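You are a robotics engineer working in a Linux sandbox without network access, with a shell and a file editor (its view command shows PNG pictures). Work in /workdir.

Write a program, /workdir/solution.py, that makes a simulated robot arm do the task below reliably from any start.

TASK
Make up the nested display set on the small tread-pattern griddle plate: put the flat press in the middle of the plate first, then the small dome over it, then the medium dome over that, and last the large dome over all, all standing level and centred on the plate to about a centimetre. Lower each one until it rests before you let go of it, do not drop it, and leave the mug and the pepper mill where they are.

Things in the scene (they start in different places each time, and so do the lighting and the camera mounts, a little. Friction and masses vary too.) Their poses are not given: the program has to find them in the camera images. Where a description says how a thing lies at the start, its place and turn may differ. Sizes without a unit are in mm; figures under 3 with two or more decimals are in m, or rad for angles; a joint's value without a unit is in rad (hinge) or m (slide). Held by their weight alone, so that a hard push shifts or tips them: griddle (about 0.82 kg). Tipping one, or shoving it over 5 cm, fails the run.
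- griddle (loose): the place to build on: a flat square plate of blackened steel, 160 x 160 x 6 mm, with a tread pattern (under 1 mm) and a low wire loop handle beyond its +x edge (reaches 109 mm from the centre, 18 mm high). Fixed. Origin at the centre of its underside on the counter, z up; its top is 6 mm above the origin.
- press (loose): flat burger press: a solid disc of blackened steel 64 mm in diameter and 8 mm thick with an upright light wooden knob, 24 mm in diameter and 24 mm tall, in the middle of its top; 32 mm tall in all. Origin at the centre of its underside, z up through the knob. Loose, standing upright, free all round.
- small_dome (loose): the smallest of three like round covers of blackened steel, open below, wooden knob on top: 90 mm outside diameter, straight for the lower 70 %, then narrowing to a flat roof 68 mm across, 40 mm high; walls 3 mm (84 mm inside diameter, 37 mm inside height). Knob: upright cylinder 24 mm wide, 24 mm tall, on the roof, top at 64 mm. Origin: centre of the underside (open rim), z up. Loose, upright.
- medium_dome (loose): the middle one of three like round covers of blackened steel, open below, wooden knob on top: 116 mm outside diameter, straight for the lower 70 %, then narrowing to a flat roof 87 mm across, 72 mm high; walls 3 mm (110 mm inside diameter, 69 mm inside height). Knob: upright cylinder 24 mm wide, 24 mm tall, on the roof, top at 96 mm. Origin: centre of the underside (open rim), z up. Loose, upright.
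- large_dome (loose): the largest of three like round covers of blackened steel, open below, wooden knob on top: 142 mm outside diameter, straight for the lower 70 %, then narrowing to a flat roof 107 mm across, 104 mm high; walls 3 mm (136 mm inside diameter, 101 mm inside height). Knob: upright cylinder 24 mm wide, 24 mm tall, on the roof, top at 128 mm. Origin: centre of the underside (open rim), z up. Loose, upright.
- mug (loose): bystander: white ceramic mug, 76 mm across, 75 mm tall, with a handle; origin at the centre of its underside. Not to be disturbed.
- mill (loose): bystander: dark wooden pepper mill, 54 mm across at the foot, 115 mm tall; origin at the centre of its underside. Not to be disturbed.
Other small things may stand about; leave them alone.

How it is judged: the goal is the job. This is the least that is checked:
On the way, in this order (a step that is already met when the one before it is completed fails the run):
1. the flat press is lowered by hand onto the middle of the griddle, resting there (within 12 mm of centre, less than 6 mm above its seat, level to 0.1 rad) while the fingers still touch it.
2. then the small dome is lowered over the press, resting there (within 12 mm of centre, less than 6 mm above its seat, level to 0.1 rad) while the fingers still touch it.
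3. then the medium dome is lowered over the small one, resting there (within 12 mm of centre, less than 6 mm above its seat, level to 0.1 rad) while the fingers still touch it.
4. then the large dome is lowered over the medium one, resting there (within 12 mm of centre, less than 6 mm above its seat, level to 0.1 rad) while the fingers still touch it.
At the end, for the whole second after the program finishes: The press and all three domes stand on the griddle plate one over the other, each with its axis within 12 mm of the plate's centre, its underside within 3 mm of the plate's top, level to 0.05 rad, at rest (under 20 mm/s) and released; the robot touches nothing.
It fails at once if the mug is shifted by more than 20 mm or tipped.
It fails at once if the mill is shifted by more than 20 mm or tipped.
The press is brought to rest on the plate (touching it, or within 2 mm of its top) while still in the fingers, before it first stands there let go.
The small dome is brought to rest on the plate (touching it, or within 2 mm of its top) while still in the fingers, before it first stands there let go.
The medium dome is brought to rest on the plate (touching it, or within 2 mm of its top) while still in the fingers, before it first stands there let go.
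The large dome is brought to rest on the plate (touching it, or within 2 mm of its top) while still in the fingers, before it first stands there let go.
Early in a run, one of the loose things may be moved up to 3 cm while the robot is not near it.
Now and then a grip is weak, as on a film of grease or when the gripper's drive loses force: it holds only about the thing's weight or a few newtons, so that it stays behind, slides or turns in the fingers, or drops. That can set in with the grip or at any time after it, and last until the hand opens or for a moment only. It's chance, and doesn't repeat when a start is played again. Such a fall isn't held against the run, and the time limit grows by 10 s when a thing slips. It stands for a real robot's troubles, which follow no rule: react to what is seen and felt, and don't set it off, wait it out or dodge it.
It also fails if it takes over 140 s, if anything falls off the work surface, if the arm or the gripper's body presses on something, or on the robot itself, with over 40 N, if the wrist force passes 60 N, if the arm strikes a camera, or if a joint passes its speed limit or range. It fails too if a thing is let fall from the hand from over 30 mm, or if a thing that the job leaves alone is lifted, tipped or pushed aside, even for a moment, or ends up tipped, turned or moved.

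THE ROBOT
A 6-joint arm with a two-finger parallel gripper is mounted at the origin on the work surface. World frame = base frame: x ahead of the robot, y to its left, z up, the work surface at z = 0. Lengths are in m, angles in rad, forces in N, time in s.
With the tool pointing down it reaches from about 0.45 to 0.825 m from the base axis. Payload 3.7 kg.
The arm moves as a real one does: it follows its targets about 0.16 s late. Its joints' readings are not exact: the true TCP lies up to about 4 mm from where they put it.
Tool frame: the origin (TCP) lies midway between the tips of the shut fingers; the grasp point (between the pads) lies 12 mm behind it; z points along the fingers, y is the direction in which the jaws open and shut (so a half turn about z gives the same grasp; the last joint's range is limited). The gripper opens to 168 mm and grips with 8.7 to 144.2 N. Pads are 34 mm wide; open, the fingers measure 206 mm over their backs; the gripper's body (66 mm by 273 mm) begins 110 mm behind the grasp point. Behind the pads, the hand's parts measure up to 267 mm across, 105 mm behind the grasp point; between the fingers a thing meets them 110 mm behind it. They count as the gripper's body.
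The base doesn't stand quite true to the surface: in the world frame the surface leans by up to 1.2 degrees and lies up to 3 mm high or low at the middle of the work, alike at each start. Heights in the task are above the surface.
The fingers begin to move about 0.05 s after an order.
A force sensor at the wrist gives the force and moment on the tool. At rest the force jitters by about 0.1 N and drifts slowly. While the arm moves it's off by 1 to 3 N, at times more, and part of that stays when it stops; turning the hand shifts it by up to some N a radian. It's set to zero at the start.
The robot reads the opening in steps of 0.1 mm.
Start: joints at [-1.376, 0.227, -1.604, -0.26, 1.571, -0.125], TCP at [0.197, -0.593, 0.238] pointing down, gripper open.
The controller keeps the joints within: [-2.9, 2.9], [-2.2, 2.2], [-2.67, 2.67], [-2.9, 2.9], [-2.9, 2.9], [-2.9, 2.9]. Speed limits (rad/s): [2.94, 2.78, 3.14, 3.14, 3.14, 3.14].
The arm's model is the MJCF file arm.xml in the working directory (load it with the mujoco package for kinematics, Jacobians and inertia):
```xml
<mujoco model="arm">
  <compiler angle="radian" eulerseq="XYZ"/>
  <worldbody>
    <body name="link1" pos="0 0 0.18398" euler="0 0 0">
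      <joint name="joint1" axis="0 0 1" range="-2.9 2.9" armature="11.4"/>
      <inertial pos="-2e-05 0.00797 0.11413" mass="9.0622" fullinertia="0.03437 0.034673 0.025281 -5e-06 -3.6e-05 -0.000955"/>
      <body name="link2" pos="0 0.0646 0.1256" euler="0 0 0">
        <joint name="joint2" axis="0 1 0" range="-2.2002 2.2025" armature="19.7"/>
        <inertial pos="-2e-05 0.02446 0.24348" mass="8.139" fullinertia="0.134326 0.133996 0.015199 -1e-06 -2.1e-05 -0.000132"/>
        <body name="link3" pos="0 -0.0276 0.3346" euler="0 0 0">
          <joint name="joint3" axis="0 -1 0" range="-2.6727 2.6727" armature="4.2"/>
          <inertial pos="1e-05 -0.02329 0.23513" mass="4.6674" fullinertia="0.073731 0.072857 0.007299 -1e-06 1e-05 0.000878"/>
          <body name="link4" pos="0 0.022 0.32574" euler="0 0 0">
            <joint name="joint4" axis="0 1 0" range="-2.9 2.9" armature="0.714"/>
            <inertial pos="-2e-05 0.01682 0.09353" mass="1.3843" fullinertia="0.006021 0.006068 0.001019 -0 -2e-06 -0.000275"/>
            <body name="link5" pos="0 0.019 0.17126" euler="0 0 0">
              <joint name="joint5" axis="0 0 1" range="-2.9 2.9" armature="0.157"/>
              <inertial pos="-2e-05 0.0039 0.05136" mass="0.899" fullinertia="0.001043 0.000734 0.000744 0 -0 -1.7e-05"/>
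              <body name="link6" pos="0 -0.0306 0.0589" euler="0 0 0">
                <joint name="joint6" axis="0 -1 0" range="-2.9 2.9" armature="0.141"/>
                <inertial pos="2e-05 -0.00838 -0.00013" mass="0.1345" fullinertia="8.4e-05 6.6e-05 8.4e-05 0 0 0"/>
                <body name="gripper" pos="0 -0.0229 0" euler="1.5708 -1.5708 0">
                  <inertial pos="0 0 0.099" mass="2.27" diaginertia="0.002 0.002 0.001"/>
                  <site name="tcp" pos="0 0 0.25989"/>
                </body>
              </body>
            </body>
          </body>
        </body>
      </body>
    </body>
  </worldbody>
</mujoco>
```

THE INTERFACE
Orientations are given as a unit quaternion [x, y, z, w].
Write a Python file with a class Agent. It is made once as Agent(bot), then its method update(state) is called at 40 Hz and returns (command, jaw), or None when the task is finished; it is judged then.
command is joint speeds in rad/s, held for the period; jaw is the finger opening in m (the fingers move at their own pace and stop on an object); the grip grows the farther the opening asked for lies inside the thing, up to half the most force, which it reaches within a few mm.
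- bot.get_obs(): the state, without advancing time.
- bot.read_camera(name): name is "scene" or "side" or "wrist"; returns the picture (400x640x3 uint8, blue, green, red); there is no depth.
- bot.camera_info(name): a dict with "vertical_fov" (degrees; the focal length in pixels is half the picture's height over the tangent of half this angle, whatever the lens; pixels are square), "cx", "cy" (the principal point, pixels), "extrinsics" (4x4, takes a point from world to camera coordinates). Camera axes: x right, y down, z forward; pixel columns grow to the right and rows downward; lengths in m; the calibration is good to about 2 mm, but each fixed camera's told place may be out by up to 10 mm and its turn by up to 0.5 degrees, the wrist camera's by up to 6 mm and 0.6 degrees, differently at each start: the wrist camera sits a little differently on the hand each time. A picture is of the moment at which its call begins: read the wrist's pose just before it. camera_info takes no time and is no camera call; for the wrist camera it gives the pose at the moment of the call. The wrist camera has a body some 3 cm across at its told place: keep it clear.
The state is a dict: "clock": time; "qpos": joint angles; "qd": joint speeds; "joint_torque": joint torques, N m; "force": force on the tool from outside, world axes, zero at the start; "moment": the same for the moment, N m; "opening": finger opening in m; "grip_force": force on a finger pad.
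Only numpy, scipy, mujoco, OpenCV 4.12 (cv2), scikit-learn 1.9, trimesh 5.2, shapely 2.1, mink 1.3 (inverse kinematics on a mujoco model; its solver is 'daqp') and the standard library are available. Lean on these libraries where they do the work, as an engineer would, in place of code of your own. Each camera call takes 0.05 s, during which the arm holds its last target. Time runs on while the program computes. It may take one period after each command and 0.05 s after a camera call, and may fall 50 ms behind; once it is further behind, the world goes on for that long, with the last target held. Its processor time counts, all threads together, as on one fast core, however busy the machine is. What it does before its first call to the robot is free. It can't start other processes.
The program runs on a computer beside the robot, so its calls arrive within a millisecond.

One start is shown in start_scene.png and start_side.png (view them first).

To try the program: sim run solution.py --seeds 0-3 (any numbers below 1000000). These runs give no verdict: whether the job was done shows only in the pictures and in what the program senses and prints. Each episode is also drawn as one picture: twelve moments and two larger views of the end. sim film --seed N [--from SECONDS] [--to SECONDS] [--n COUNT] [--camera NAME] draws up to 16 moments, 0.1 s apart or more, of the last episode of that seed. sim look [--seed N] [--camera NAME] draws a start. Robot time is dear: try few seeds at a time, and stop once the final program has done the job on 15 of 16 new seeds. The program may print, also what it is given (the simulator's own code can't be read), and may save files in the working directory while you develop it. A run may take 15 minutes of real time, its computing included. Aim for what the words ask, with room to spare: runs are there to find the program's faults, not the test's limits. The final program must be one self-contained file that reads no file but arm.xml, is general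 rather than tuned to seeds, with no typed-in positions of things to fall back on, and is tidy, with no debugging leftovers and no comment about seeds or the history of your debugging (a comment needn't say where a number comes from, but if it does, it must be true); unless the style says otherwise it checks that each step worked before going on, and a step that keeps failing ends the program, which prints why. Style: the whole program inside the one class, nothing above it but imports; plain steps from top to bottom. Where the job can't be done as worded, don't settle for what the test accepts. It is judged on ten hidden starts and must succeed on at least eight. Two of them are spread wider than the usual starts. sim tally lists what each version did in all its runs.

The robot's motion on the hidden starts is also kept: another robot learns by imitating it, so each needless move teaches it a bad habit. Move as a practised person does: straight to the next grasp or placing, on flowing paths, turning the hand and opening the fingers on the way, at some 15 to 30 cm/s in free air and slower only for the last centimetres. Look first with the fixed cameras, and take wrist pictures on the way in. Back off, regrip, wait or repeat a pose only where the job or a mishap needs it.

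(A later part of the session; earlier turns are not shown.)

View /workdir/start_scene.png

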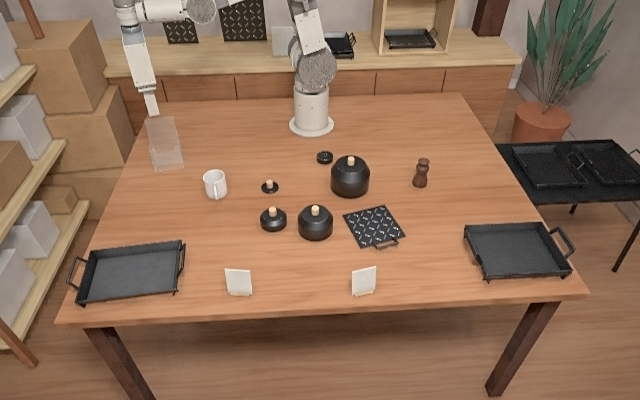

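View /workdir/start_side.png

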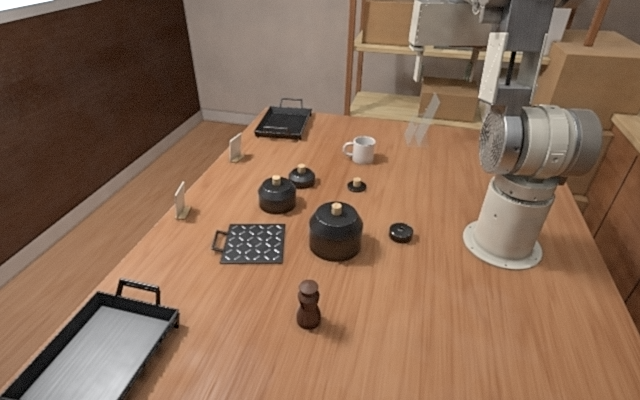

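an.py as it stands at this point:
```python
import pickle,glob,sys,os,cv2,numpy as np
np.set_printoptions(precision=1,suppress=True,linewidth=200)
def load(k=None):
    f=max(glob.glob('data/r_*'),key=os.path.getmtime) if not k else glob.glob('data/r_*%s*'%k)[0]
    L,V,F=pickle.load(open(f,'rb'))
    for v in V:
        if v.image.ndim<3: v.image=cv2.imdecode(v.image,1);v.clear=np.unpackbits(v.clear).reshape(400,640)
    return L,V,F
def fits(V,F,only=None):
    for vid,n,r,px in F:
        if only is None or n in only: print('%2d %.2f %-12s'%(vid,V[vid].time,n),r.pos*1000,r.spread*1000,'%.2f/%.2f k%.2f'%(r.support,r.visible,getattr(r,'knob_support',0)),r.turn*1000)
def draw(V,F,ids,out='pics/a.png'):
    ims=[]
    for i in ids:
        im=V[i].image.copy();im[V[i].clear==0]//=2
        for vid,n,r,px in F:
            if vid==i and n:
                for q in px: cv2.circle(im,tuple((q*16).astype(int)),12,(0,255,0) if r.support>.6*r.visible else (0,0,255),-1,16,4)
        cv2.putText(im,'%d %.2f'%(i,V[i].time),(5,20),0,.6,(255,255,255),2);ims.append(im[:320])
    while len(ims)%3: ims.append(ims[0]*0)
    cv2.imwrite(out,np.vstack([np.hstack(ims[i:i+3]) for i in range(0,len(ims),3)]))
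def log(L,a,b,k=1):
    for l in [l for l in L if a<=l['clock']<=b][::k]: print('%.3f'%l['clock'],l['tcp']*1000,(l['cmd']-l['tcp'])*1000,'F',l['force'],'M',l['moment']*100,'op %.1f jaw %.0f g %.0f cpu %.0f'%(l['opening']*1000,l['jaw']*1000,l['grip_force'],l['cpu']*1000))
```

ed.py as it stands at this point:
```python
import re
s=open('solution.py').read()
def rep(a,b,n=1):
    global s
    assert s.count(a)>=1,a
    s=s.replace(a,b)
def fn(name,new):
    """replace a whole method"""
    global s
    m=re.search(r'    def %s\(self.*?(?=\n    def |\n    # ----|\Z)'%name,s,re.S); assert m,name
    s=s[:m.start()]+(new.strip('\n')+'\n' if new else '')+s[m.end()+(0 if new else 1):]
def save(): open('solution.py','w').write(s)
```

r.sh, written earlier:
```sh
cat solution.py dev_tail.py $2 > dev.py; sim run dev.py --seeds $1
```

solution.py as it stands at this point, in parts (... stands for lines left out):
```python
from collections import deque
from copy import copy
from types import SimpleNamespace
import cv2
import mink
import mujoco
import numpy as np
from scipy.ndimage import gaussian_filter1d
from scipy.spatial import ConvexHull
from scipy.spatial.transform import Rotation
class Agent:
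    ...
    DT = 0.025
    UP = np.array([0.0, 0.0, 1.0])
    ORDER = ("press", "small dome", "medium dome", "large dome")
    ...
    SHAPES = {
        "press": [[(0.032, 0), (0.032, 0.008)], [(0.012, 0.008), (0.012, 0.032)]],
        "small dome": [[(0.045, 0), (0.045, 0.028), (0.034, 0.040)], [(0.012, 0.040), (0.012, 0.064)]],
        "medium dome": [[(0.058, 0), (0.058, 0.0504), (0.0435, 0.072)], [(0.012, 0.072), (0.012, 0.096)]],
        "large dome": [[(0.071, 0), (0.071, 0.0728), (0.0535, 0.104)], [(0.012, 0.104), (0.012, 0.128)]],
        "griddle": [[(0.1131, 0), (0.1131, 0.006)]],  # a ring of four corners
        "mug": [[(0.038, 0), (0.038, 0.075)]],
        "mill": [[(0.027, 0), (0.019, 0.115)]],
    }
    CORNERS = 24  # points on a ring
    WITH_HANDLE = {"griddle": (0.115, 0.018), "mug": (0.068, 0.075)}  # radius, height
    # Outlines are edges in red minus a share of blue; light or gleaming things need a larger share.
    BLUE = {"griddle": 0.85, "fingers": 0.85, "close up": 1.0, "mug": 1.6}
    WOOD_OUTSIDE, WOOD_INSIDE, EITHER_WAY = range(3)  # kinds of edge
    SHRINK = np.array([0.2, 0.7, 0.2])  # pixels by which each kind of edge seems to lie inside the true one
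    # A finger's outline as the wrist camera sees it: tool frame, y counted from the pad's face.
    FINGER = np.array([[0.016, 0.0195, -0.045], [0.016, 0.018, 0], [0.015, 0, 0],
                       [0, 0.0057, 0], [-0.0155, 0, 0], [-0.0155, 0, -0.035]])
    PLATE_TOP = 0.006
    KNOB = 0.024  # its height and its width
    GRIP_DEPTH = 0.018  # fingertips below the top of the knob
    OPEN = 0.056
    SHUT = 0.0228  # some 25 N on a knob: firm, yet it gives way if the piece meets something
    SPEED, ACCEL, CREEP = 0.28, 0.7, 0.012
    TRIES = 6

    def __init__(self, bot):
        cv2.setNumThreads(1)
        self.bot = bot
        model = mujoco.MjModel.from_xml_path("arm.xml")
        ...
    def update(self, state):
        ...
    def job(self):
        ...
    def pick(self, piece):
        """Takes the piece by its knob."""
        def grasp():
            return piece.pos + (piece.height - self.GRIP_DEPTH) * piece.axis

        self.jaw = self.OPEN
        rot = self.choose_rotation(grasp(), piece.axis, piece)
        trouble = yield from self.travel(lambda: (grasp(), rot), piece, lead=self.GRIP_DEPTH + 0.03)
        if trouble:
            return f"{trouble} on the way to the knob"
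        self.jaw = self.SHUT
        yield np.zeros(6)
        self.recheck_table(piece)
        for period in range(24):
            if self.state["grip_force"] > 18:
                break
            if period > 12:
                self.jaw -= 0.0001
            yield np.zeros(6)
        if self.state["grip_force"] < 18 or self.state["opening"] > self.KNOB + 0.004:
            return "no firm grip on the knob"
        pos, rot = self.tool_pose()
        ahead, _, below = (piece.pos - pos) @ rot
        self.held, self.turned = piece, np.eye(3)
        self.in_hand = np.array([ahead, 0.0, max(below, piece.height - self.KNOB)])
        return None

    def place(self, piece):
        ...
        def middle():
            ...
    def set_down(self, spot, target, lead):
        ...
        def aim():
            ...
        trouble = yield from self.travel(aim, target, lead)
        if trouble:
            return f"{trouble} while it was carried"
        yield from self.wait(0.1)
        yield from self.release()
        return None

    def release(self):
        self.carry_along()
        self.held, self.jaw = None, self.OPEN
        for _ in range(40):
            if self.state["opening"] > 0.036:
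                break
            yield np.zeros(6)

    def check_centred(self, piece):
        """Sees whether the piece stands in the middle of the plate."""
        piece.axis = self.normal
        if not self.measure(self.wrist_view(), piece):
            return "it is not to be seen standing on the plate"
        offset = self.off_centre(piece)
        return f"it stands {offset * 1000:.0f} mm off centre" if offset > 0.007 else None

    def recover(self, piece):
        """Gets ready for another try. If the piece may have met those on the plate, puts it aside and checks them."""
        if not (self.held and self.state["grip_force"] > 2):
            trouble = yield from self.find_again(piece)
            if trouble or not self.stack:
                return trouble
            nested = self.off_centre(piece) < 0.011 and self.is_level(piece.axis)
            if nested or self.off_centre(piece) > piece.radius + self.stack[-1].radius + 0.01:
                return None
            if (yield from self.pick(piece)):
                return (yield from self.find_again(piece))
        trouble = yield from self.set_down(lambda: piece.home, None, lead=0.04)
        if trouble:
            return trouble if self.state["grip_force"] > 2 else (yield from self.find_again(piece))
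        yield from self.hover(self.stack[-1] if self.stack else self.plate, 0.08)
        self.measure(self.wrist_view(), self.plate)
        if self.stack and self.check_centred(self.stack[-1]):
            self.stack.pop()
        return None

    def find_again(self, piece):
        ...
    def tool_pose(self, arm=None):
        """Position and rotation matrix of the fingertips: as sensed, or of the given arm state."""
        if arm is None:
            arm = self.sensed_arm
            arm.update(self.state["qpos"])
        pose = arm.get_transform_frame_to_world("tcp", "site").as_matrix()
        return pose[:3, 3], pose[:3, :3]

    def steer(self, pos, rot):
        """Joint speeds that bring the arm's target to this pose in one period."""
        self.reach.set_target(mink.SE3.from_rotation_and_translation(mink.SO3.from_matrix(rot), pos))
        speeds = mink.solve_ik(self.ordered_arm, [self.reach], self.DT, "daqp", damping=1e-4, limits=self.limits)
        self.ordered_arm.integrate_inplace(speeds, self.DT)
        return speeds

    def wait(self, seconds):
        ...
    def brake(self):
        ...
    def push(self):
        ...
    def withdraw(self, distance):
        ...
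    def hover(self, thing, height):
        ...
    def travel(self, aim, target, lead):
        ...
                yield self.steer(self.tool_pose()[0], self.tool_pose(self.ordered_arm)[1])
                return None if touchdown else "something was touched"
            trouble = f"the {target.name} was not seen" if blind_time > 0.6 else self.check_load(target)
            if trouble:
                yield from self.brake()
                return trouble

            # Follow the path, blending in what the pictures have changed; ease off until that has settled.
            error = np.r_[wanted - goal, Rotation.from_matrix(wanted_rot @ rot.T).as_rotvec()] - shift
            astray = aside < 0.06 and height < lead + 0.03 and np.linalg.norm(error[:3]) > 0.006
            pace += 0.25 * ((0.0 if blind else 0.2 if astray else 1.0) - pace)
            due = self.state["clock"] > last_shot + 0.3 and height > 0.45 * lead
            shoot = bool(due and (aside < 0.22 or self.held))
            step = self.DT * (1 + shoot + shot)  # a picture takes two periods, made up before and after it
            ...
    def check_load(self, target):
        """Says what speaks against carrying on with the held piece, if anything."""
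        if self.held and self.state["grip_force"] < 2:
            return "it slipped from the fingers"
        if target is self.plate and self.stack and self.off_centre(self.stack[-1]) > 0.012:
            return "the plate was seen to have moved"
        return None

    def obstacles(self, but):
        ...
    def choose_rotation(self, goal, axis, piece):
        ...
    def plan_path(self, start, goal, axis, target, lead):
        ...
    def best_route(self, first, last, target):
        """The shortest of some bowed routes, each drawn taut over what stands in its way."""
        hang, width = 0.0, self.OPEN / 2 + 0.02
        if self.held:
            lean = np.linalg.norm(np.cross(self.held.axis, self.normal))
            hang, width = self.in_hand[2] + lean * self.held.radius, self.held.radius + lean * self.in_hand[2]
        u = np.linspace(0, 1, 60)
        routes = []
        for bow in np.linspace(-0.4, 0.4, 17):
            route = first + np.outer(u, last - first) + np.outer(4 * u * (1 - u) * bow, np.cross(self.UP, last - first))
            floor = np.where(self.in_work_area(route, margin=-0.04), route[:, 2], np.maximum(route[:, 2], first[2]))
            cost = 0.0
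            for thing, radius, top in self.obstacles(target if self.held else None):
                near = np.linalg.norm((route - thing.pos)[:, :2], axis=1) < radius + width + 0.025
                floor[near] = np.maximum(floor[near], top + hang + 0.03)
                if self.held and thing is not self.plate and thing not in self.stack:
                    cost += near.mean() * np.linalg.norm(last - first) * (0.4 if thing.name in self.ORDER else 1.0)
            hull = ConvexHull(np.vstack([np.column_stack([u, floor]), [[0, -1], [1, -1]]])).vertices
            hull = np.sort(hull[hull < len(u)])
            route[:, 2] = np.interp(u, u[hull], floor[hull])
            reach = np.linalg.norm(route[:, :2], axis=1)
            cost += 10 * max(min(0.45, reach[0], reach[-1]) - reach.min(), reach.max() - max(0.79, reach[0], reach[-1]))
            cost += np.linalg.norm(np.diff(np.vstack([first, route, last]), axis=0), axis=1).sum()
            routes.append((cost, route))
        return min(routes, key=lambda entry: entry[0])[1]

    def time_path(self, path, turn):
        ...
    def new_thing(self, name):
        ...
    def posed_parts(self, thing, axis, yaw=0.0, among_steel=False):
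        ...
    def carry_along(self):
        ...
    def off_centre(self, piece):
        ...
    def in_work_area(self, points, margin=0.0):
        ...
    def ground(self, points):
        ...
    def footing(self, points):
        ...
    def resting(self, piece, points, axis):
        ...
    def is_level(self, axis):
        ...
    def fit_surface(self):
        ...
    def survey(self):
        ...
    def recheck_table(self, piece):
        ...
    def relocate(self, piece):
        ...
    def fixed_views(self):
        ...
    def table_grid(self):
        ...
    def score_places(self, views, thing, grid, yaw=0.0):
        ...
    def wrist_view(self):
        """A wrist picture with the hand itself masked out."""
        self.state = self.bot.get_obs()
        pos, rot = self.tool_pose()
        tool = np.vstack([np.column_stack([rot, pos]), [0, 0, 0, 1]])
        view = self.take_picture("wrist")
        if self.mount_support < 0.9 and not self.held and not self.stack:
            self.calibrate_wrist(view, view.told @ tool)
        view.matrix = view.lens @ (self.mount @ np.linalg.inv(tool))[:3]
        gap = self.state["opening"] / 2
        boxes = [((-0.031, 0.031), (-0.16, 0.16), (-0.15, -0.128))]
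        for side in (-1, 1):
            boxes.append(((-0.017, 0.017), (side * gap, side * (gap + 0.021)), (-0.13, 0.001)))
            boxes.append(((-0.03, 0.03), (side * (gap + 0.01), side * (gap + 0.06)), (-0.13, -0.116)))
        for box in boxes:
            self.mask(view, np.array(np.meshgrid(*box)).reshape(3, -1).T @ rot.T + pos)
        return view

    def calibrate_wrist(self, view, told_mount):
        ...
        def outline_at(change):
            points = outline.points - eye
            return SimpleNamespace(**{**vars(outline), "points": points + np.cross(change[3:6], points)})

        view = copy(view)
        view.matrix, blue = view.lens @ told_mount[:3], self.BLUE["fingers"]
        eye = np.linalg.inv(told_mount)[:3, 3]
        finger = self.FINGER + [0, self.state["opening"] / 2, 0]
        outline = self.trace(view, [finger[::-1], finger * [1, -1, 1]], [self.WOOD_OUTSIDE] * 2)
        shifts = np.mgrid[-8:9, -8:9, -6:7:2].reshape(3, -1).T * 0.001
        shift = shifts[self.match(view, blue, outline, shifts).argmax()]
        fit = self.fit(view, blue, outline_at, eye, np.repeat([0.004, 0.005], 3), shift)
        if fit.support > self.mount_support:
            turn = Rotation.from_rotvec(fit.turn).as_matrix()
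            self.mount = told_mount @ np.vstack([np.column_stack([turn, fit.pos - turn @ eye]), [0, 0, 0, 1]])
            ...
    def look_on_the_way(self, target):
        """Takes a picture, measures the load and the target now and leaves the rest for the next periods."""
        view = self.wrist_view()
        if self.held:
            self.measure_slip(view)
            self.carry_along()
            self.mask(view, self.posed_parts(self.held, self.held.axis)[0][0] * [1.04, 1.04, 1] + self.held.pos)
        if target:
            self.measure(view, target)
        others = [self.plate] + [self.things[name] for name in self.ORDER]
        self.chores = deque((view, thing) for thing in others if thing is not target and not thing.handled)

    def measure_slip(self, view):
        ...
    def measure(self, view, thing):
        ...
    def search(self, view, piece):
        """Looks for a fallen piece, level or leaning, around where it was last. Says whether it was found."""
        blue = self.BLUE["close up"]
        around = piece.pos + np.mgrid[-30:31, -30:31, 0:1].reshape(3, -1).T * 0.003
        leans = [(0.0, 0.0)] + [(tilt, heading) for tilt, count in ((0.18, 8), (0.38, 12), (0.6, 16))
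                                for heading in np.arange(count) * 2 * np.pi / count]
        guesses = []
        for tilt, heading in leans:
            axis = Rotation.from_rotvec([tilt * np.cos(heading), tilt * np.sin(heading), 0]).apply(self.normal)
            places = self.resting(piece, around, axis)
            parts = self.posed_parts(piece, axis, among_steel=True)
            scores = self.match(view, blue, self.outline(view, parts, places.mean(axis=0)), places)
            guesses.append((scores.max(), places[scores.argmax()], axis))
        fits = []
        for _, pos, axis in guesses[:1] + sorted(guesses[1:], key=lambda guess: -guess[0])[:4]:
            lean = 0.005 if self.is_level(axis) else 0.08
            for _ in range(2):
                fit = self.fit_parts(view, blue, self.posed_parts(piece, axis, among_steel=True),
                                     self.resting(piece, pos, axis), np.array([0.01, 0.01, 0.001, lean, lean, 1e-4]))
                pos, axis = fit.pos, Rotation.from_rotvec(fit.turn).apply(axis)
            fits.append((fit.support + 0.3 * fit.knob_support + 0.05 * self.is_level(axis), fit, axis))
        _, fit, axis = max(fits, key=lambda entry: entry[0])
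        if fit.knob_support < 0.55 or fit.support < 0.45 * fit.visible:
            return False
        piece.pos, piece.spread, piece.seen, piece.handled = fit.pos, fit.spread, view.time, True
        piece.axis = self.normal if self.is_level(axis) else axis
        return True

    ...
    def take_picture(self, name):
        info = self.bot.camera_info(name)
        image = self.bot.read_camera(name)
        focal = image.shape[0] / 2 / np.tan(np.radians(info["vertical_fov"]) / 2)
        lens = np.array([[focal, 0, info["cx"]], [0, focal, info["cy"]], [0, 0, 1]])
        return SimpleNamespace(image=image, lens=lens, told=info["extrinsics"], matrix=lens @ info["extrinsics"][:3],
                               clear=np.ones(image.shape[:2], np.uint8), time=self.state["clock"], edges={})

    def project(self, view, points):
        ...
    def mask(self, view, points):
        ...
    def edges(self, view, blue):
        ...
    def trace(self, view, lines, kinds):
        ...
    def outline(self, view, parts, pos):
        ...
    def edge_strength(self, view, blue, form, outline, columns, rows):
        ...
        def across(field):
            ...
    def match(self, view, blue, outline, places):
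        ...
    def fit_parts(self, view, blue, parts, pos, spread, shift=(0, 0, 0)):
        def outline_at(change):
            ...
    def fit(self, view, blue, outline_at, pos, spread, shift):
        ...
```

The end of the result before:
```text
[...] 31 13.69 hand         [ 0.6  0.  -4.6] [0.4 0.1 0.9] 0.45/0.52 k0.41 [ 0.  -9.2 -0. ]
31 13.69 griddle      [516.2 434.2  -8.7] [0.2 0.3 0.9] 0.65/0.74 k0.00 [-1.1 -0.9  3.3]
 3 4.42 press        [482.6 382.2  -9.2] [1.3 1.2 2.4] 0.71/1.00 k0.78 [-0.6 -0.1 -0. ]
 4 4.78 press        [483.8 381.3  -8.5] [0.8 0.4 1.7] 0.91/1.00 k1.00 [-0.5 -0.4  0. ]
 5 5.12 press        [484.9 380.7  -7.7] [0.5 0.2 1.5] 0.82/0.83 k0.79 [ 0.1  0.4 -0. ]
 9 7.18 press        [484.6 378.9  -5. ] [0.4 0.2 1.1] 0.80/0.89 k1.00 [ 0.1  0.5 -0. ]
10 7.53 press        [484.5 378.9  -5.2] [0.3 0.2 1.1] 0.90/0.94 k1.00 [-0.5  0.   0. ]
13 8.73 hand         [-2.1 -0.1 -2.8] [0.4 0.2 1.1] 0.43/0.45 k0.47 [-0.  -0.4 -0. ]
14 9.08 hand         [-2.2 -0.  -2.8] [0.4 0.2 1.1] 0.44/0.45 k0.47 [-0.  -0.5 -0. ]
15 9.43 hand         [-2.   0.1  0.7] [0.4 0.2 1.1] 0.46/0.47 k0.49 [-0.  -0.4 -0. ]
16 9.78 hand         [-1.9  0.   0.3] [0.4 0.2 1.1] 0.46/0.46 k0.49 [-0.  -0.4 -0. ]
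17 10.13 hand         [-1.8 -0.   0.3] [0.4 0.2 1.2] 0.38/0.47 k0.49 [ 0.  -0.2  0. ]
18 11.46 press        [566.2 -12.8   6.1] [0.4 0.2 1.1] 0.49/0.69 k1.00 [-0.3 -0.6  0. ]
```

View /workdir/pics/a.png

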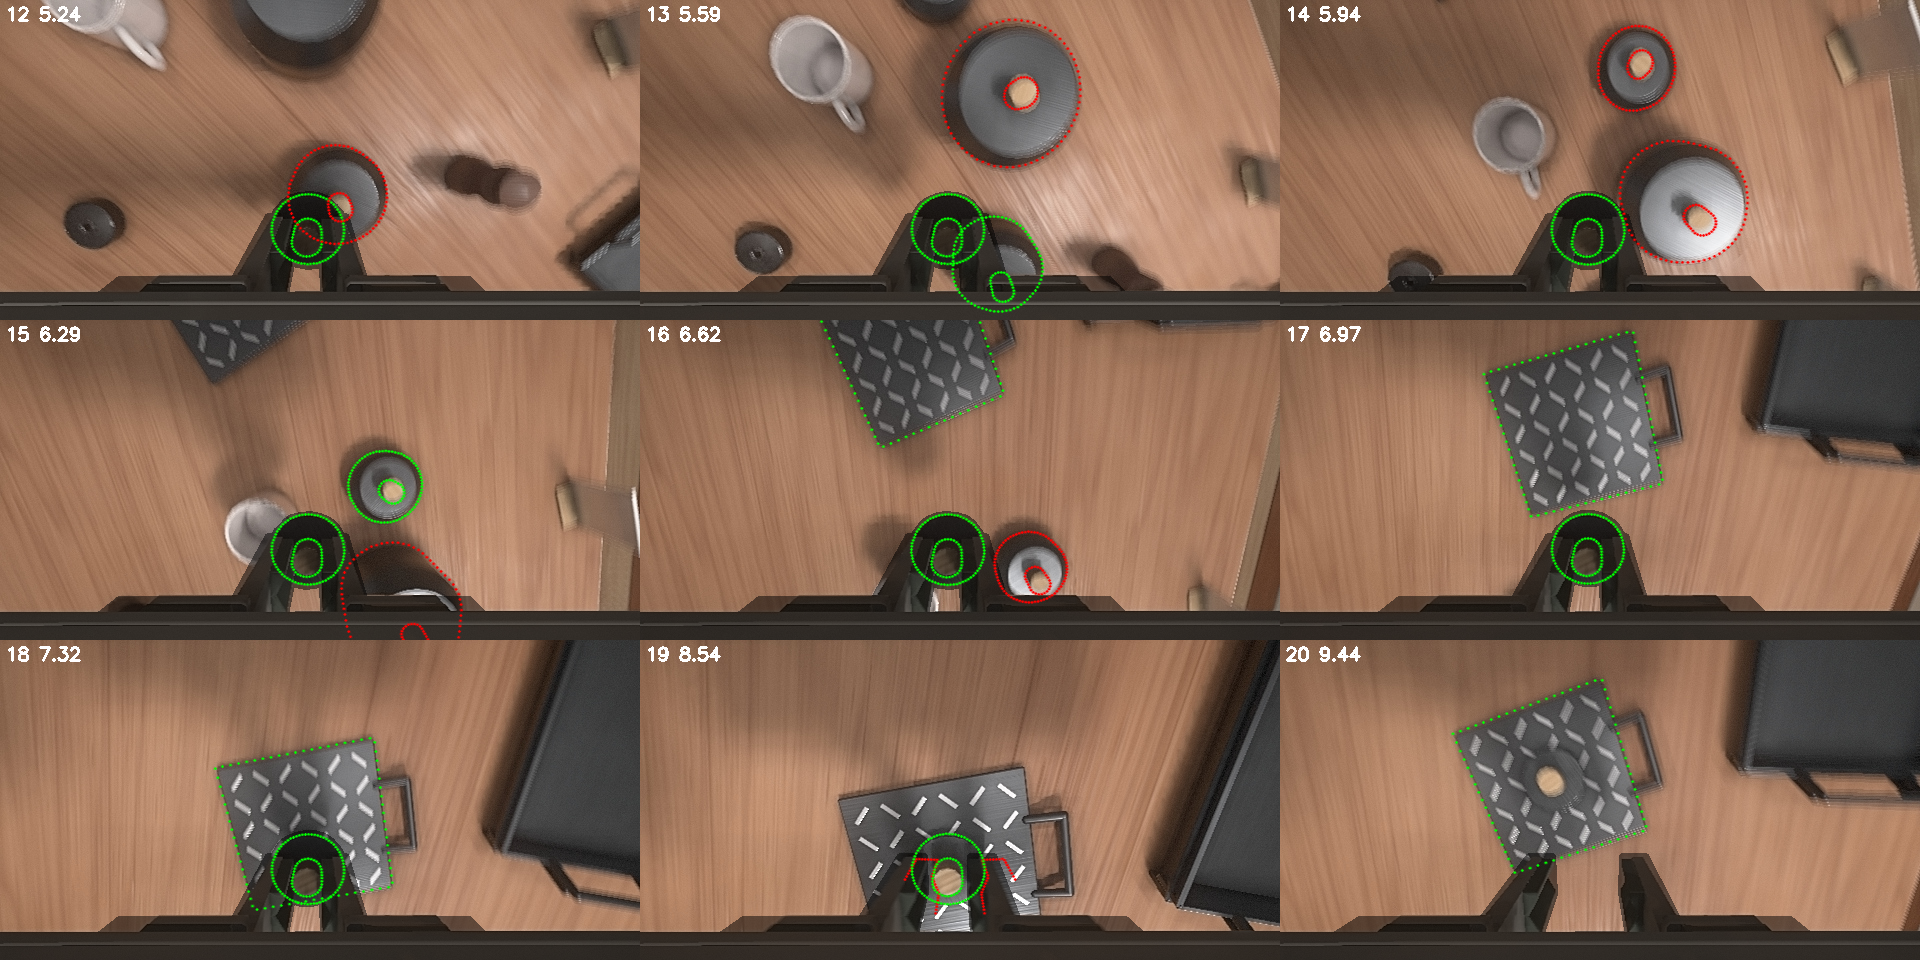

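```bash
cd /workdir; cat > tau.py <<'E'
from an import *
from solution import Agent
a=Agent(None)
for f in sorted(glob.glob('data/r_5*'),key=os.path.getmtime)[-6:]:
    L,V,F=pickle.load(open(f,'rb'));A=[];B=[]
    for name in a.ORDER+('griddle',):
        t0=min([l['clock'] for l in L if l['held']==name]+[99]);P=[];W=[]
        for vid,n,r,px in F:
            v=V[vid]
            if n==name and v.time<t0 and r.support>.6:
                st=v.state;a.state=st;p,R=a.tool_pose();a.state=dict(qpos=st['qpos']+st['qd']*.01);p2,R2=a.tool_pose()
                P.append(r.pos[:2]);W.append(((R2@R.T@(r.pos-p)+p2-r.pos)/.01)[:2])
        if len(P)>2 and np.ptp(P,axis=0).max()<.015: A+=list((W-np.mean(W,0)).ravel());B+=list((P-np.mean(P,0)).ravel())
    A=np.array(A);B=np.array(B);t=A@B/(A@A);print(f,len(A),'tau ms %.1f'%(t*1000),'sd %.2f -> %.2f'%(B.std()*1000,(B-t*A).std()*1000))
L,V,F=load('5221989019');print([round(l['grip_force']) for l in L if 4.4<l['clock']<5])
L,V,F=load('5202938397');print([round(l['grip_force']) for l in L if 9<l['clock']<9.6])
E
python tau.py
```

```text
data/r_5188910019.pkl 44 tau ms 2.8 sd 0.79 -> 0.72
data/r_5202938397.pkl 48 tau ms -1.3 sd 0.97 -> 0.95
data/r_5221989019.pkl 32 tau ms 11.2 sd 1.83 -> 1.10
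data/r_5224566889.pkl 76 tau ms 8.8 sd 1.97 -> 1.43
data/r_5245070385.pkl 58 tau ms -0.1 sd 0.71 -> 0.71
data/r_5249109648.pkl 52 tau ms 10.6 sd 1.65 -> 0.58
[27, 27, 27, 27, 27, 27, 27, 18, 22, 23, 23, 24, 24, 24, 24, 24, 24, 24, 24, 24]
[24, 24, 24, 24, 20, 20, 20, 20, 20, 20, 20, 20, 20, 20, 20, 20, 20, 20, 20, 20]
```

```bash
cd /workdir; cat > e5.py <<'E'
from ed import *
rep('''        self.state = self.bot.get_obs()
        pos, rot = self.tool_pose()
        tool =''','''        self.state = self.bot.get_obs()
        told_mount = self.bot.camera_info("wrist")["extrinsics"] @ self.as_matrix(*self.tool_pose())
        self.sensed_arm.update(self.state["qpos"] - self.BLUR_LAG * self.state["qd"])
        pos, rot = self.tool_pose(self.sensed_arm)
        tool =''')
rep('''        tool = np.vstack([np.column_stack([rot, pos]), [0, 0, 0, 1]])
''','')
rep('''not self.held and not self.stack:
            self.calibrate_wrist(view, view.told @ tool)''','''not self.held and not self.things["press"].handled:
            self.calibrate_wrist(view, told_mount)''')
rep('np.linalg.inv(tool))[:3]','np.linalg.inv(self.as_matrix(pos, rot)))[:3]')
rep('told_mount @ np.vstack([np.column_stack([turn, fit.pos - turn @ eye]), [0, 0, 0, 1]])','told_mount @ self.as_matrix(fit.pos - turn @ eye, turn)')
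rep(' told=info["extrinsics"],','')
rep('''    def steer(self''','''    def as_matrix(self, pos, rot):
        return np.vstack([np.column_stack([rot, pos]), [0, 0, 0, 1]])

    def steer(self''')
rep('    PLATE_TOP = 0.006\n','    BLUR_LAG = 0.005  # s by which a picture from the moving hand trails its pose\n    PLATE_TOP = 0.006\n')
rep('''        piece.axis = self.normal
        if not self.measure(self.wrist_view(), piece):''','''        view = self.wrist_view()
        self.measure(view, self.plate)
        piece.axis = self.normal
        if not self.measure(view, piece):''')
rep('''        yield from self.hover(self.stack[-1] if self.stack else self.plate, 0.08)
        self.measure(self.wrist_view(), self.plate)
        if self.stack and self.check_centred(self.stack[-1]):
            self.stack.pop()
''','''        if self.stack:
            yield from self.hover(self.stack[-1], 0.08)
            if self.check_centred(self.stack[-1]):
                self.stack.pop()
''')
rep('''        others = [self.plate] + [self.things[name] for name in self.ORDER]
''','''        others = [self.things[name] for name in self.ORDER] + ([] if self.stack else [self.plate])
''')
rep('''            floor = np.where(self.in_work_area(route, margin=-0.04), route[:, 2], np.maximum(route[:, 2], first[2]))
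''','''            floor = np.where(self.in_work_area(route, margin=-0.04), arch, np.maximum(arch, first[2]))
''')
rep('''        routes = []
''','''        rise = last[2] - first[2]
        arch = first[2] + rise * (u * (2 - u) if rise > 0 else u * u)
        routes = []
''')
rep('''            # Follow the path, blending''','''            if self.held and self.state["grip_force"] < self.FIRM:
                self.squeeze()

            # Follow the path, blending''')
rep('''            if self.state["grip_force"] > 18:
                break
            if period > 12:
                self.jaw -= 0.0001
''','''            if self.state["grip_force"] > self.FIRM:
                break
            if period > 12:
                self.squeeze()
''')
rep('self.state["grip_force"] < 18 or','self.state["grip_force"] < self.FIRM or')
rep('''    def release(self):''','''    def squeeze(self):
        """Closes the fingers a little further, for a knob that they hold only by its end."""
        self.jaw = max(self.jaw - 0.0001, self.SHUT - 0.001)

    def release(self):''')
rep('    SPEED, ACCEL','    FIRM, EMPTY = 18.0, 2.0  # pad forces: above the one the grip is good, below the other the knob is gone\n    SPEED, ACCEL')
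rep('"grip_force"] > 2','"grip_force"] > self.EMPTY');rep('"grip_force"] < 2','"grip_force"] < self.EMPTY')
save()
E
python e5.py; cat > t3.py <<'E'
_B=Agent
class Agent(_B):
    def job(s):
        yield from super().job()
        p=s.stack[-1]
        for yaw in(-.6,.6):
            pt=p.pos+[0,0,.2];a=np.arctan2(pt[1],pt[0])+yaw;rot=Rotation.from_euler('xz',[np.pi,a]).as_matrix()
            yield from s.travel(lambda:(pt,rot),None,0.);yield from s.wait(.4)
            v=s.wrist_view();s.plate.spread+=.004;p.spread+=.004;print('check',s.measure(v,s.plate),s.measure(v,p),((p.pos-s.plate.pos)*1000).round(1))
        yield from s.pick(p);yield from s.wait(.3)
        pos,rot=s.tool_pose(s.ordered_arm);f0=s.state['force'][2];o=[]
        for i in range(60):
            yield s.steer(pos-[0,0,i*.00012],rot);o.append((round(float(s.tool_pose()[0][2]-pos[2])*1000,1),round(s.state['force'][2]-f0)))
            if o[-1][1]>42: break
        print('push',o[::4],s.state['grip_force'])
E
bash r.sh 21-22 t3.py | grep -v drawn; sed -n 1,400p solution.py
```

```text
seed 21: ran (37.68 s, 0.58 s of it while the program computed)
  peaks (forces smoothed over 0.04 s; joint_speed as a share of its limit): {'wrist_N': 54.45, 'joint_speed': 0.29}
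  printed:
      3.93 jump large dome [ 28. -14.  -7.] first
    Done: the press and the three domes are nested on the plate.
    check True True [ 4.2 -0.4  6.2]
    check True True [ 2.6 -1.2  5.9]
    push [(1.3, 0), (1.3, -1), (1.3, 2), (1.3, 5), (1.2, 9), (1.2, 12), (1.2, 15), (1.2, 19), (1.2, 22), (1.1, 25), (1.1, 28), (1.1, 32), (1.1, 35), (1.0, 38), (1.0, 41)] 23.990959525108337
    press off 2.9 h -1.9 sup 0.43/0.68 k1.00 | small off 2.5 h -0.8 sup 0.43/0.63 k1.00 | mediu off 2.7 h -2.7 sup 0.51/0.69 k1.00 | large off 3.2 h -3.6 sup 0.63/0.77 k1.00
    data/r_5366896367.pkl surf [-0.0021 -0.0115 -0.0024] mount 0.98
seed 22: ran (40.99 s, 0.59 s of it while the program computed)
  peaks (forces smoothed over 0.04 s; joint_speed as a share of its limit): {'wrist_N': 45.79, 'joint_speed': 0.33}
  printed:
      4.25 jump press [-10.  12.   0.] seen
      8.25 in_hand [0.  0.  6.3] 0.0
    Done: the press and the three domes are nested on the plate.
    check True True [2.4 1.4 5.5]
    check True True [1.8 0.3 5.7]
    push [(1.3, 0), (1.3, 0), (1.3, 2), (1.3, 5), (1.3, 8), (1.2, 10), (1.2, 13), (1.2, 15), (1.2, 18), (1.2, 21), (1.1, 23), (1.1, 26), (1.1, 29), (1.1, 31), (1.1, 34)] 23.335584104061127
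    press off 2.6 h -4.4 sup 0.46/0.69 k0.97 | small off 3.1 h -3.4 sup 0.46/0.64 k1.00 | mediu off 1.4 h -3.3 sup 0.54/0.69 k1.00 | large off 1.8 h -1.6 sup 0.66/0.78 k1.00
    data/r_5371159965.pkl surf [-0.0007 -0.0117 -0.0022] mount 0.99
2 run
from collections import deque
from copy import copy
from types import SimpleNamespace

import cv2
import mink
import mujoco
import numpy as np
from scipy.ndimage import gaussian_filter1d
from scipy.spatial import ConvexHull
from scipy.spatial.transform import Rotation


class Agent:
    """Nests the press and the three domes on the griddle plate.

    The fixed cameras find every thing by its outline. The wrist camera, calibrated on the
    fingertips, refines each goal on the way in and watches the piece in the hand. Each piece
    is held by its knob and lowered until the force sensor feels the plate.

    The steps are generators that yield one command of joint speeds per period. A step that
    can fail returns None when it worked, and otherwise says what went wrong.
    """

    DT = 0.025
    UP = np.array([0.0, 0.0, 1.0])
    ORDER = ("press", "small dome", "medium dome", "large dome")
    # Convex parts of each thing as (radius, height) rings; a piece's second part is its knob.
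    SHAPES = {
        "press": [[(0.032, 0), (0.032, 0.008)], [(0.012, 0.008), (0.012, 0.032)]],
        "small dome": [[(0.045, 0), (0.045, 0.028), (0.034, 0.040)], [(0.012, 0.040), (0.012, 0.064)]],
        "medium dome": [[(0.058, 0), (0.058, 0.0504), (0.0435, 0.072)], [(0.012, 0.072), (0.012, 0.096)]],
        "large dome": [[(0.071, 0), (0.071, 0.0728), (0.0535, 0.104)], [(0.012, 0.104), (0.012, 0.128)]],
        "griddle": [[(0.1131, 0), (0.1131, 0.006)]],  # a ring of four corners
        "mug": [[(0.038, 0), (0.038, 0.075)]],
        "mill": [[(0.027, 0), (0.019, 0.115)]],
    }
    CORNERS = 24  # points on a ring
    WITH_HANDLE = {"griddle": (0.115, 0.018), "mug": (0.068, 0.075)}  # radius, height
    # Outlines are edges in red minus a share of blue; light or gleaming things need a larger share.
    BLUE = {"griddle": 0.85, "fingers": 0.85, "close up": 1.0, "mug": 1.6}
    WOOD_OUTSIDE, WOOD_INSIDE, EITHER_WAY = range(3)  # kinds of edge
    SHRINK = np.array([0.2, 0.7, 0.2])  # pixels by which each kind of edge seems to lie inside the true one
    # A finger's outline as the wrist camera sees it: tool frame, y counted from the pad's face.
    FINGER = np.array([[0.016, 0.0195, -0.045], [0.016, 0.018, 0], [0.015, 0, 0],
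                       [0, 0.0057, 0], [-0.0155, 0, 0], [-0.0155, 0, -0.035]])
    BLUR_LAG = 0.005  # s by which a picture from the moving hand trails its pose
    PLATE_TOP = 0.006
    KNOB = 0.024  # its height and its width
    GRIP_DEPTH = 0.018  # fingertips below the top of the knob
    OPEN = 0.056
    SHUT = 0.0228  # some 25 N on a knob: firm, yet it gives way if the piece meets something
    FIRM, EMPTY = 18.0, 2.0  # pad forces: above the one the grip is good, below the other the knob is gone
    SPEED, ACCEL, CREEP = 0.28, 0.7, 0.012
    TRIES = 6

    def __init__(self, bot):
        cv2.setNumThreads(1)
        self.bot = bot
        model = mujoco.MjModel.from_xml_path("arm.xml")
        self.sensed_arm = mink.Configuration(model)
        self.ordered_arm = mink.Configuration(model)
        self.reach = mink.FrameTask("tcp", "site", position_cost=1.0, orientation_cost=0.3)
        self.limits = [mink.ConfigurationLimit(model, min_distance_from_limits=0.03),
                       mink.VelocityLimit(model, {f"joint{i}": 2.4 for i in range(1, 7)})]
        self.things = {name: self.new_thing(name) for name in self.SHAPES}
        self.plate = self.things["griddle"]
        self.stack = []
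        self.held = None
        self.in_hand = np.zeros(3)  # the held piece's origin in the tool frame
        self.turned = np.eye(3)  # how it has turned in the fingers
        self.surface, self.normal = np.zeros(3), self.UP
        self.mount, self.mount_support = None, -1.0
        self.forces = deque(maxlen=14)
        self.chores = deque()  # picture work, done one item per period
        self.speeds = np.zeros(6)
        self.steps = self.job()

    def update(self, state):
        self.state = state
        self.forces.append(state["force"])
        self.speeds = next(self.steps, None)
        return None if self.speeds is None else (self.speeds, self.jaw)

    # ---------------------------------------------------------------- the job

    def job(self):
        self.jaw = self.state["opening"]
        self.ordered_arm.update(self.state["qpos"])
        self.wrist_view()
        trouble = self.survey()
        if trouble:
            print(f"Stopped: {trouble}.")
            return
        while len(self.stack) < len(self.ORDER):
            piece = self.things[self.ORDER[len(self.stack)]]
            trouble = (yield from self.pick(piece)) or (yield from self.place(piece))
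            if not trouble:
                self.stack.append(piece)
                continue
            print(f"{piece.name}: {trouble}")
            piece.failures += 1
            trouble = yield from self.recover(piece)
            if trouble or piece.failures == self.TRIES:
                print(f"Stopped at the {piece.name}: {trouble or 'it keeps going wrong'}.")
                return
        yield from self.withdraw(0.06)
        print("Done: the press and the three domes are nested on the plate.")

    def pick(self, piece):
        """Takes the piece by its knob."""
        def grasp():
            return piece.pos + (piece.height - self.GRIP_DEPTH) * piece.axis

        self.jaw = self.OPEN
        rot = self.choose_rotation(grasp(), piece.axis, piece)
        trouble = yield from self.travel(lambda: (grasp(), rot), piece, lead=self.GRIP_DEPTH + 0.03)
        if trouble:
            return f"{trouble} on the way to the knob"
        self.jaw = self.SHUT
        yield np.zeros(6)
        self.recheck_table(piece)
        for period in range(24):
            if self.state["grip_force"] > self.FIRM:
                break
            if period > 12:
                self.squeeze()
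            yield np.zeros(6)
        if self.state["grip_force"] < self.FIRM or self.state["opening"] > self.KNOB + 0.004:
            return "no firm grip on the knob"
        pos, rot = self.tool_pose()
        ahead, _, below = (piece.pos - pos) @ rot
        self.held, self.turned = piece, np.eye(3)
        self.in_hand = np.array([ahead, 0.0, max(below, piece.height - self.KNOB)])
        return None

    def place(self, piece):
        """Rests the held piece in the middle of the plate, lets go and checks that it stands there."""
        def middle():
            return self.plate.pos + self.PLATE_TOP * self.normal

        inner_height = self.stack[-1].height if self.stack else 0.015
        trouble = yield from self.set_down(middle, self.plate, lead=inner_height + 0.03)
        return trouble or self.check_centred(piece)

    def set_down(self, spot, target, lead):
        """Carries the held piece to spot(), lowers it until it rests and lets go."""
        def aim():
            hand = rot @ self.turned.T
            return spot() - hand @ self.in_hand, hand

        rot = self.choose_rotation(spot() + self.in_hand[2] * self.normal, self.normal, None)
        trouble = yield from self.travel(aim, target, lead)
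        if trouble:
            return f"{trouble} while it was carried"
        yield from self.wait(0.1)
        yield from self.release()
        return None

    def squeeze(self):
        """Closes the fingers a little further, for a knob that they hold only by its end."""
        self.jaw = max(self.jaw - 0.0001, self.SHUT - 0.001)

    def release(self):
        self.carry_along()
        self.held, self.jaw = None, self.OPEN
        for _ in range(40):
            if self.state["opening"] > 0.036:
                break
            yield np.zeros(6)

    def check_centred(self, piece):
        """Sees whether the piece stands in the middle of the plate."""
        view = self.wrist_view()
        self.measure(view, self.plate)
        piece.axis = self.normal
        if not self.measure(view, piece):
            return "it is not to be seen standing on the plate"
        offset = self.off_centre(piece)
        return f"it stands {offset * 1000:.0f} mm off centre" if offset > 0.007 else None

    def recover(self, piece):
        """Gets ready for another try. If the piece may have met those on the plate, puts it aside and checks them."""
        if not (self.held and self.state["grip_force"] > self.EMPTY):
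            trouble = yield from self.find_again(piece)
            if trouble or not self.stack:
                return trouble
            nested = self.off_centre(piece) < 0.011 and self.is_level(piece.axis)
            if nested or self.off_centre(piece) > piece.radius + self.stack[-1].radius + 0.01:
                return None
            if (yield from self.pick(piece)):
                return (yield from self.find_again(piece))
        trouble = yield from self.set_down(lambda: piece.home, None, lead=0.04)
        if trouble:
            return trouble if self.state["grip_force"] > self.EMPTY else (yield from self.find_again(piece))
        if self.stack:
            yield from self.hover(self.stack[-1], 0.08)
            if self.check_centred(self.stack[-1]):
                self.stack.pop()
        return None

    def find_again(self, piece):
        """Opens the hand and looks for the piece: from here, from higher up, then with the fixed cameras."""
        yield from self.release()
        yield from self.wait(0.15)
        piece.pos, piece.axis = self.resting(piece, piece.pos, self.normal), self.normal
        if self.tool_pose()[0][2] < piece.pos[2] + piece.height + 0.015:
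            yield from self.withdraw(0.04)
        for attempt in range(3):
            if attempt == 2 and not self.relocate(piece):
                break
            if attempt:
                yield from self.hover(piece, 0.11)
            if self.search(self.wrist_view(), piece):
                return None
        return "it lies out of sight or on its side"

    # ---------------------------------------------------------------- motion

    def tool_pose(self, arm=None):
        """Position and rotation matrix of the fingertips: as sensed, or of the given arm state."""
        if arm is None:
            arm = self.sensed_arm
            arm.update(self.state["qpos"])
        pose = arm.get_transform_frame_to_world("tcp", "site").as_matrix()
        return pose[:3, 3], pose[:3, :3]

    def as_matrix(self, pos, rot):
        return np.vstack([np.column_stack([rot, pos]), [0, 0, 0, 1]])

    def steer(self, pos, rot):
        """Joint speeds that bring the arm's target to this pose in one period."""
        self.reach.set_target(mink.SE3.from_rotation_and_translation(mink.SO3.from_matrix(rot), pos))
        speeds = mink.solve_ik(self.ordered_arm, [self.reach], self.DT, "daqp", damping=1e-4, limits=self.limits)
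        self.ordered_arm.integrate_inplace(speeds, self.DT)
        return speeds

    def wait(self, seconds):
        for _ in range(round(seconds / self.DT)):
            yield np.zeros(6)

    def brake(self):
        speeds = self.speeds
        for share in (0.6, 0.3, 0.0):
            self.ordered_arm.integrate_inplace(share * speeds, self.DT)
            yield share * speeds

    def push(self):
        """The sudden part of the force on the hand."""
        return self.forces[-1] - np.median(list(self.forces)[:-3] or self.forces, axis=0)

    def withdraw(self, distance):
        pos, rot = self.tool_pose(self.ordered_arm)
        for u in np.linspace(0, 1, 22)[1:]:
            yield self.steer(pos - rot[:, 2] * distance * u * u * (3 - 2 * u), rot)
        yield from self.wait(0.2)

    def hover(self, thing, height):
        """Brings the empty hand to this height above the thing."""
        point = thing.pos + (thing.height + height) * self.UP
        point[:2] *= min(1.0, 0.79 / np.linalg.norm(point[:2]))
        rot = self.choose_rotation(point, self.UP, None)
        yield from self.travel(lambda: (point, rot), None, lead=0.0)
        yield from self.wait(0.2)

    def travel(self, aim, target, lead):
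        """One flowing move to the pose aim(), ending with a straight approach of about `lead`.

        Wrist pictures of the target correct the aim on the way. With a piece in hand the move
        ends in a creep that goes on until the piece touches down.
        """
        start, start_rot = self.tool_pose(self.ordered_arm)
        goal, rot = aim()
        axis = self.normal if self.held else -rot[:, 2]
        trusted_after = 0.0 if self.held and self.stack else self.state["clock"] - 0.5
        if target and target.seen < trusted_after:
            # The hand hides what lies behind it, so such a target is approached from higher up.
            lead += 0.04 * np.clip((start - goal) @ rot[:, 0] / np.linalg.norm(start - goal), 0, 1)
        turn = Rotation.from_matrix(rot @ start_rot.T).as_rotvec()
        path = self.plan_path(start, goal, axis, target, lead)
        times = self.time_path(path, np.linalg.norm(turn))
        heights = (path - goal) @ axis
        landing_time = times[np.flatnonzero(heights >= min(0.7 * lead, heights.max()))[-1]]
        shift, shift_speed = np.zeros(6), np.zeros(6)
        t, pace, blind_time, shot, last_shot, push = 0.0, 1.0, 0.0, False, self.state["clock"], np.zeros(3)
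        while t < times[-1]:
            wanted, wanted_rot = aim()
            offset = self.tool_pose()[0] - wanted
            height = offset @ axis
            aside = np.linalg.norm(offset - height * axis)
            landing = t > landing_time
            blind = landing and target is not None and target.seen < trusted_after
            blind_time += self.DT * blind
            pushed, push = push, self.push()

            # Stop at the touchdown, or when something is wrong.
            felt = push[2] > 4.5 or min(push[2], pushed[2]) > 2.8 if self.held else push[2] > 7
            touchdown = felt and landing and height < 0.008
            if touchdown or push[2] > 10 or np.hypot(*push[:2]) > 18:
                yield self.steer(self.tool_pose()[0], self.tool_pose(self.ordered_arm)[1])
                return None if touchdown else "something was touched"
            trouble = f"the {target.name} was not seen" if blind_time > 0.6 else self.check_load(target)
            if trouble:
                yield from self.brake()
                return trouble

            if self.held and self.state["grip_force"] < self.FIRM:
                self.squeeze()

            # Follow the path, blending in what the pictures have changed; ease off until that has settled.
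            error = np.r_[wanted - goal, Rotation.from_matrix(wanted_rot @ rot.T).as_rotvec()] - shift
            astray = aside < 0.06 and height < lead + 0.03 and np.linalg.norm(error[:3]) > 0.006
            pace += 0.25 * ((0.0 if blind else 0.2 if astray else 1.0) - pace)
            due = self.state["clock"] > last_shot + 0.3 and height > 0.45 * lead
            shoot = bool(due and (aside < 0.22 or self.held))
            step = self.DT * (1 + shoot + shot)  # a picture takes two periods, made up before and after it
            shift_speed += self.DT * (80 * error - 18 * shift_speed)
            shift += step * shift_speed
            t += step * pace
            u = min(t / max(landing_time, 0.3), 1.0)
            point = np.array([np.interp(t, times, column) for column in path.T])
            twist = Rotation.from_rotvec(shift[3:]) * Rotation.from_rotvec(turn * u * u * (3 - 2 * u))
            yield self.steer(point + shift[:3], twist.as_matrix() @ start_rot)

            shot = shoot
            if shoot:
                last_shot = self.state["clock"]
                self.look_on_the_way(target)
            elif self.chores:
                self.measure(*self.chores.popleft())
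        if self.held:
            return "no touchdown was felt"
        return None if np.linalg.norm(self.tool_pose(self.ordered_arm)[0] - aim()[0]) < 0.006 else "the arm fell short"

    def check_load(self, target):
        """Says what speaks against carrying on with the held piece, if anything."""
        if self.held and self.state["grip_force"] < self.EMPTY:
            return "it slipped from the fingers"
        if target is self.plate and self.stack and self.off_centre(self.stack[-1]) > 0.012:
            return "the plate was seen to have moved"
        return None

    def obstacles(self, but):
        """(thing, radius, top) of every upright cylinder that the hand or its load must clear."""
        for thing in self.things.values():
            if thing is not self.held and thing is not but:
                lean = np.linalg.norm(np.cross(thing.axis, self.normal))
                for radius, top in thing.bounds:
                    yield thing, radius + lean * top + min(thing.spread[0], 0.015), thing.pos[2] + top + lean * radius

    def choose_rotation(self, goal, axis, piece):
        """The hand's rotation at the goal: along this axis, turned little, clear of the neighbours."""
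        start, rot = self.tool_pose(self.ordered_arm)
        twists = np.radians(np.arange(-90, 91, 5))
        twist_now = np.arctan2(rot[1, 0], rot[0, 0]) - np.arctan2(start[1], start[0])
        yaws = np.arctan2(goal[1], goal[0]) + twists
        cost = np.abs(twists - twist_now) + 0.3 * np.abs(twists)
        cost += 20 * (axis[1] * np.cos(yaws) - axis[0] * np.sin(yaws)) ** 2  # keeps the wide body level
        hand = ((0.017, self.OPEN / 2 + 0.02, 0.0), (0.035, 0.137, 0.117))  # half sizes, height above the tips
        for thing, radius, top in self.obstacles(piece):
            for half_x, half_y, above in hand:
                centre = goal + above * axis
                dx, dy = (thing.pos - centre)[:2]
                along, across = dx * np.cos(yaws) + dy * np.sin(yaws), dy * np.cos(yaws) - dx * np.sin(yaws)
                if top > centre[2] - 0.02 and thing is not self.plate and thing not in self.stack:
                    gap = np.hypot(np.maximum(np.abs(along) - half_x, 0), np.maximum(np.abs(across) - half_y, 0))
                    cost += 80 * np.maximum(radius + 0.035 - gap, 0)
        yaw = yaws[cost.argmin()]
        side = np.cross([np.cos(yaw), np.sin(yaw), 0], axis)
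        side /= np.linalg.norm(side)
        return np.column_stack([np.cross(axis, side), side, -axis])

    def plan_path(self, start, goal, axis, target, lead):
        """Points 2 mm apart: up, across, and down the axis onto the goal, with rounded corners."""
        height = (start - goal) @ axis
        aside = np.linalg.norm(start - goal - height * axis)
        if aside < 0.012 and self.held:
            corners, rounding = [start, start + 0.01 * axis, goal + (max(height, 0) + 0.01) * axis, goal], 1.5
        elif aside < 0.008 and height > 0.6 * lead:
            corners, rounding = [start, goal + 0.6 * lead * axis, goal], 5
        else:
            first = np.r_[start[:2], max(start[2], self.footing(start) + 0.04 + (self.in_hand[2] if self.held else 0))]
            corners, rounding = [start, *self.best_route(first, goal + lead * axis, target), goal], 9
        if self.held:
            corners.append(goal - 0.015 * axis)
        corners = np.array(corners)
        along = np.r_[0, np.cumsum(np.linalg.norm(np.diff(corners, axis=0), axis=1))]
        even = np.linspace(0, along[-1], int(along[-1] / 0.002) + 3)
        path = np.column_stack([np.interp(even, along, column) for column in corners.T])
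        padded = np.pad(path, ((40, 40), (0, 0)), mode="reflect", reflect_type="odd")
        return gaussian_filter1d(padded, rounding, axis=0)[40:-40]

    def best_route(self, first, last, target):
        """The shortest of some bowed routes, each drawn taut over what stands in its way."""
        hang, width = 0.0, self.OPEN / 2 + 0.02
        if self.held:
            lean = np.linalg.norm(np.cross(self.held.axis, self.normal))
            hang, width = self.in_hand[2] + lean * self.held.radius, self.held.radius + lean * self.in_hand[2]
        u = np.linspace(0, 1, 60)
        rise = last[2] - first[2]
```

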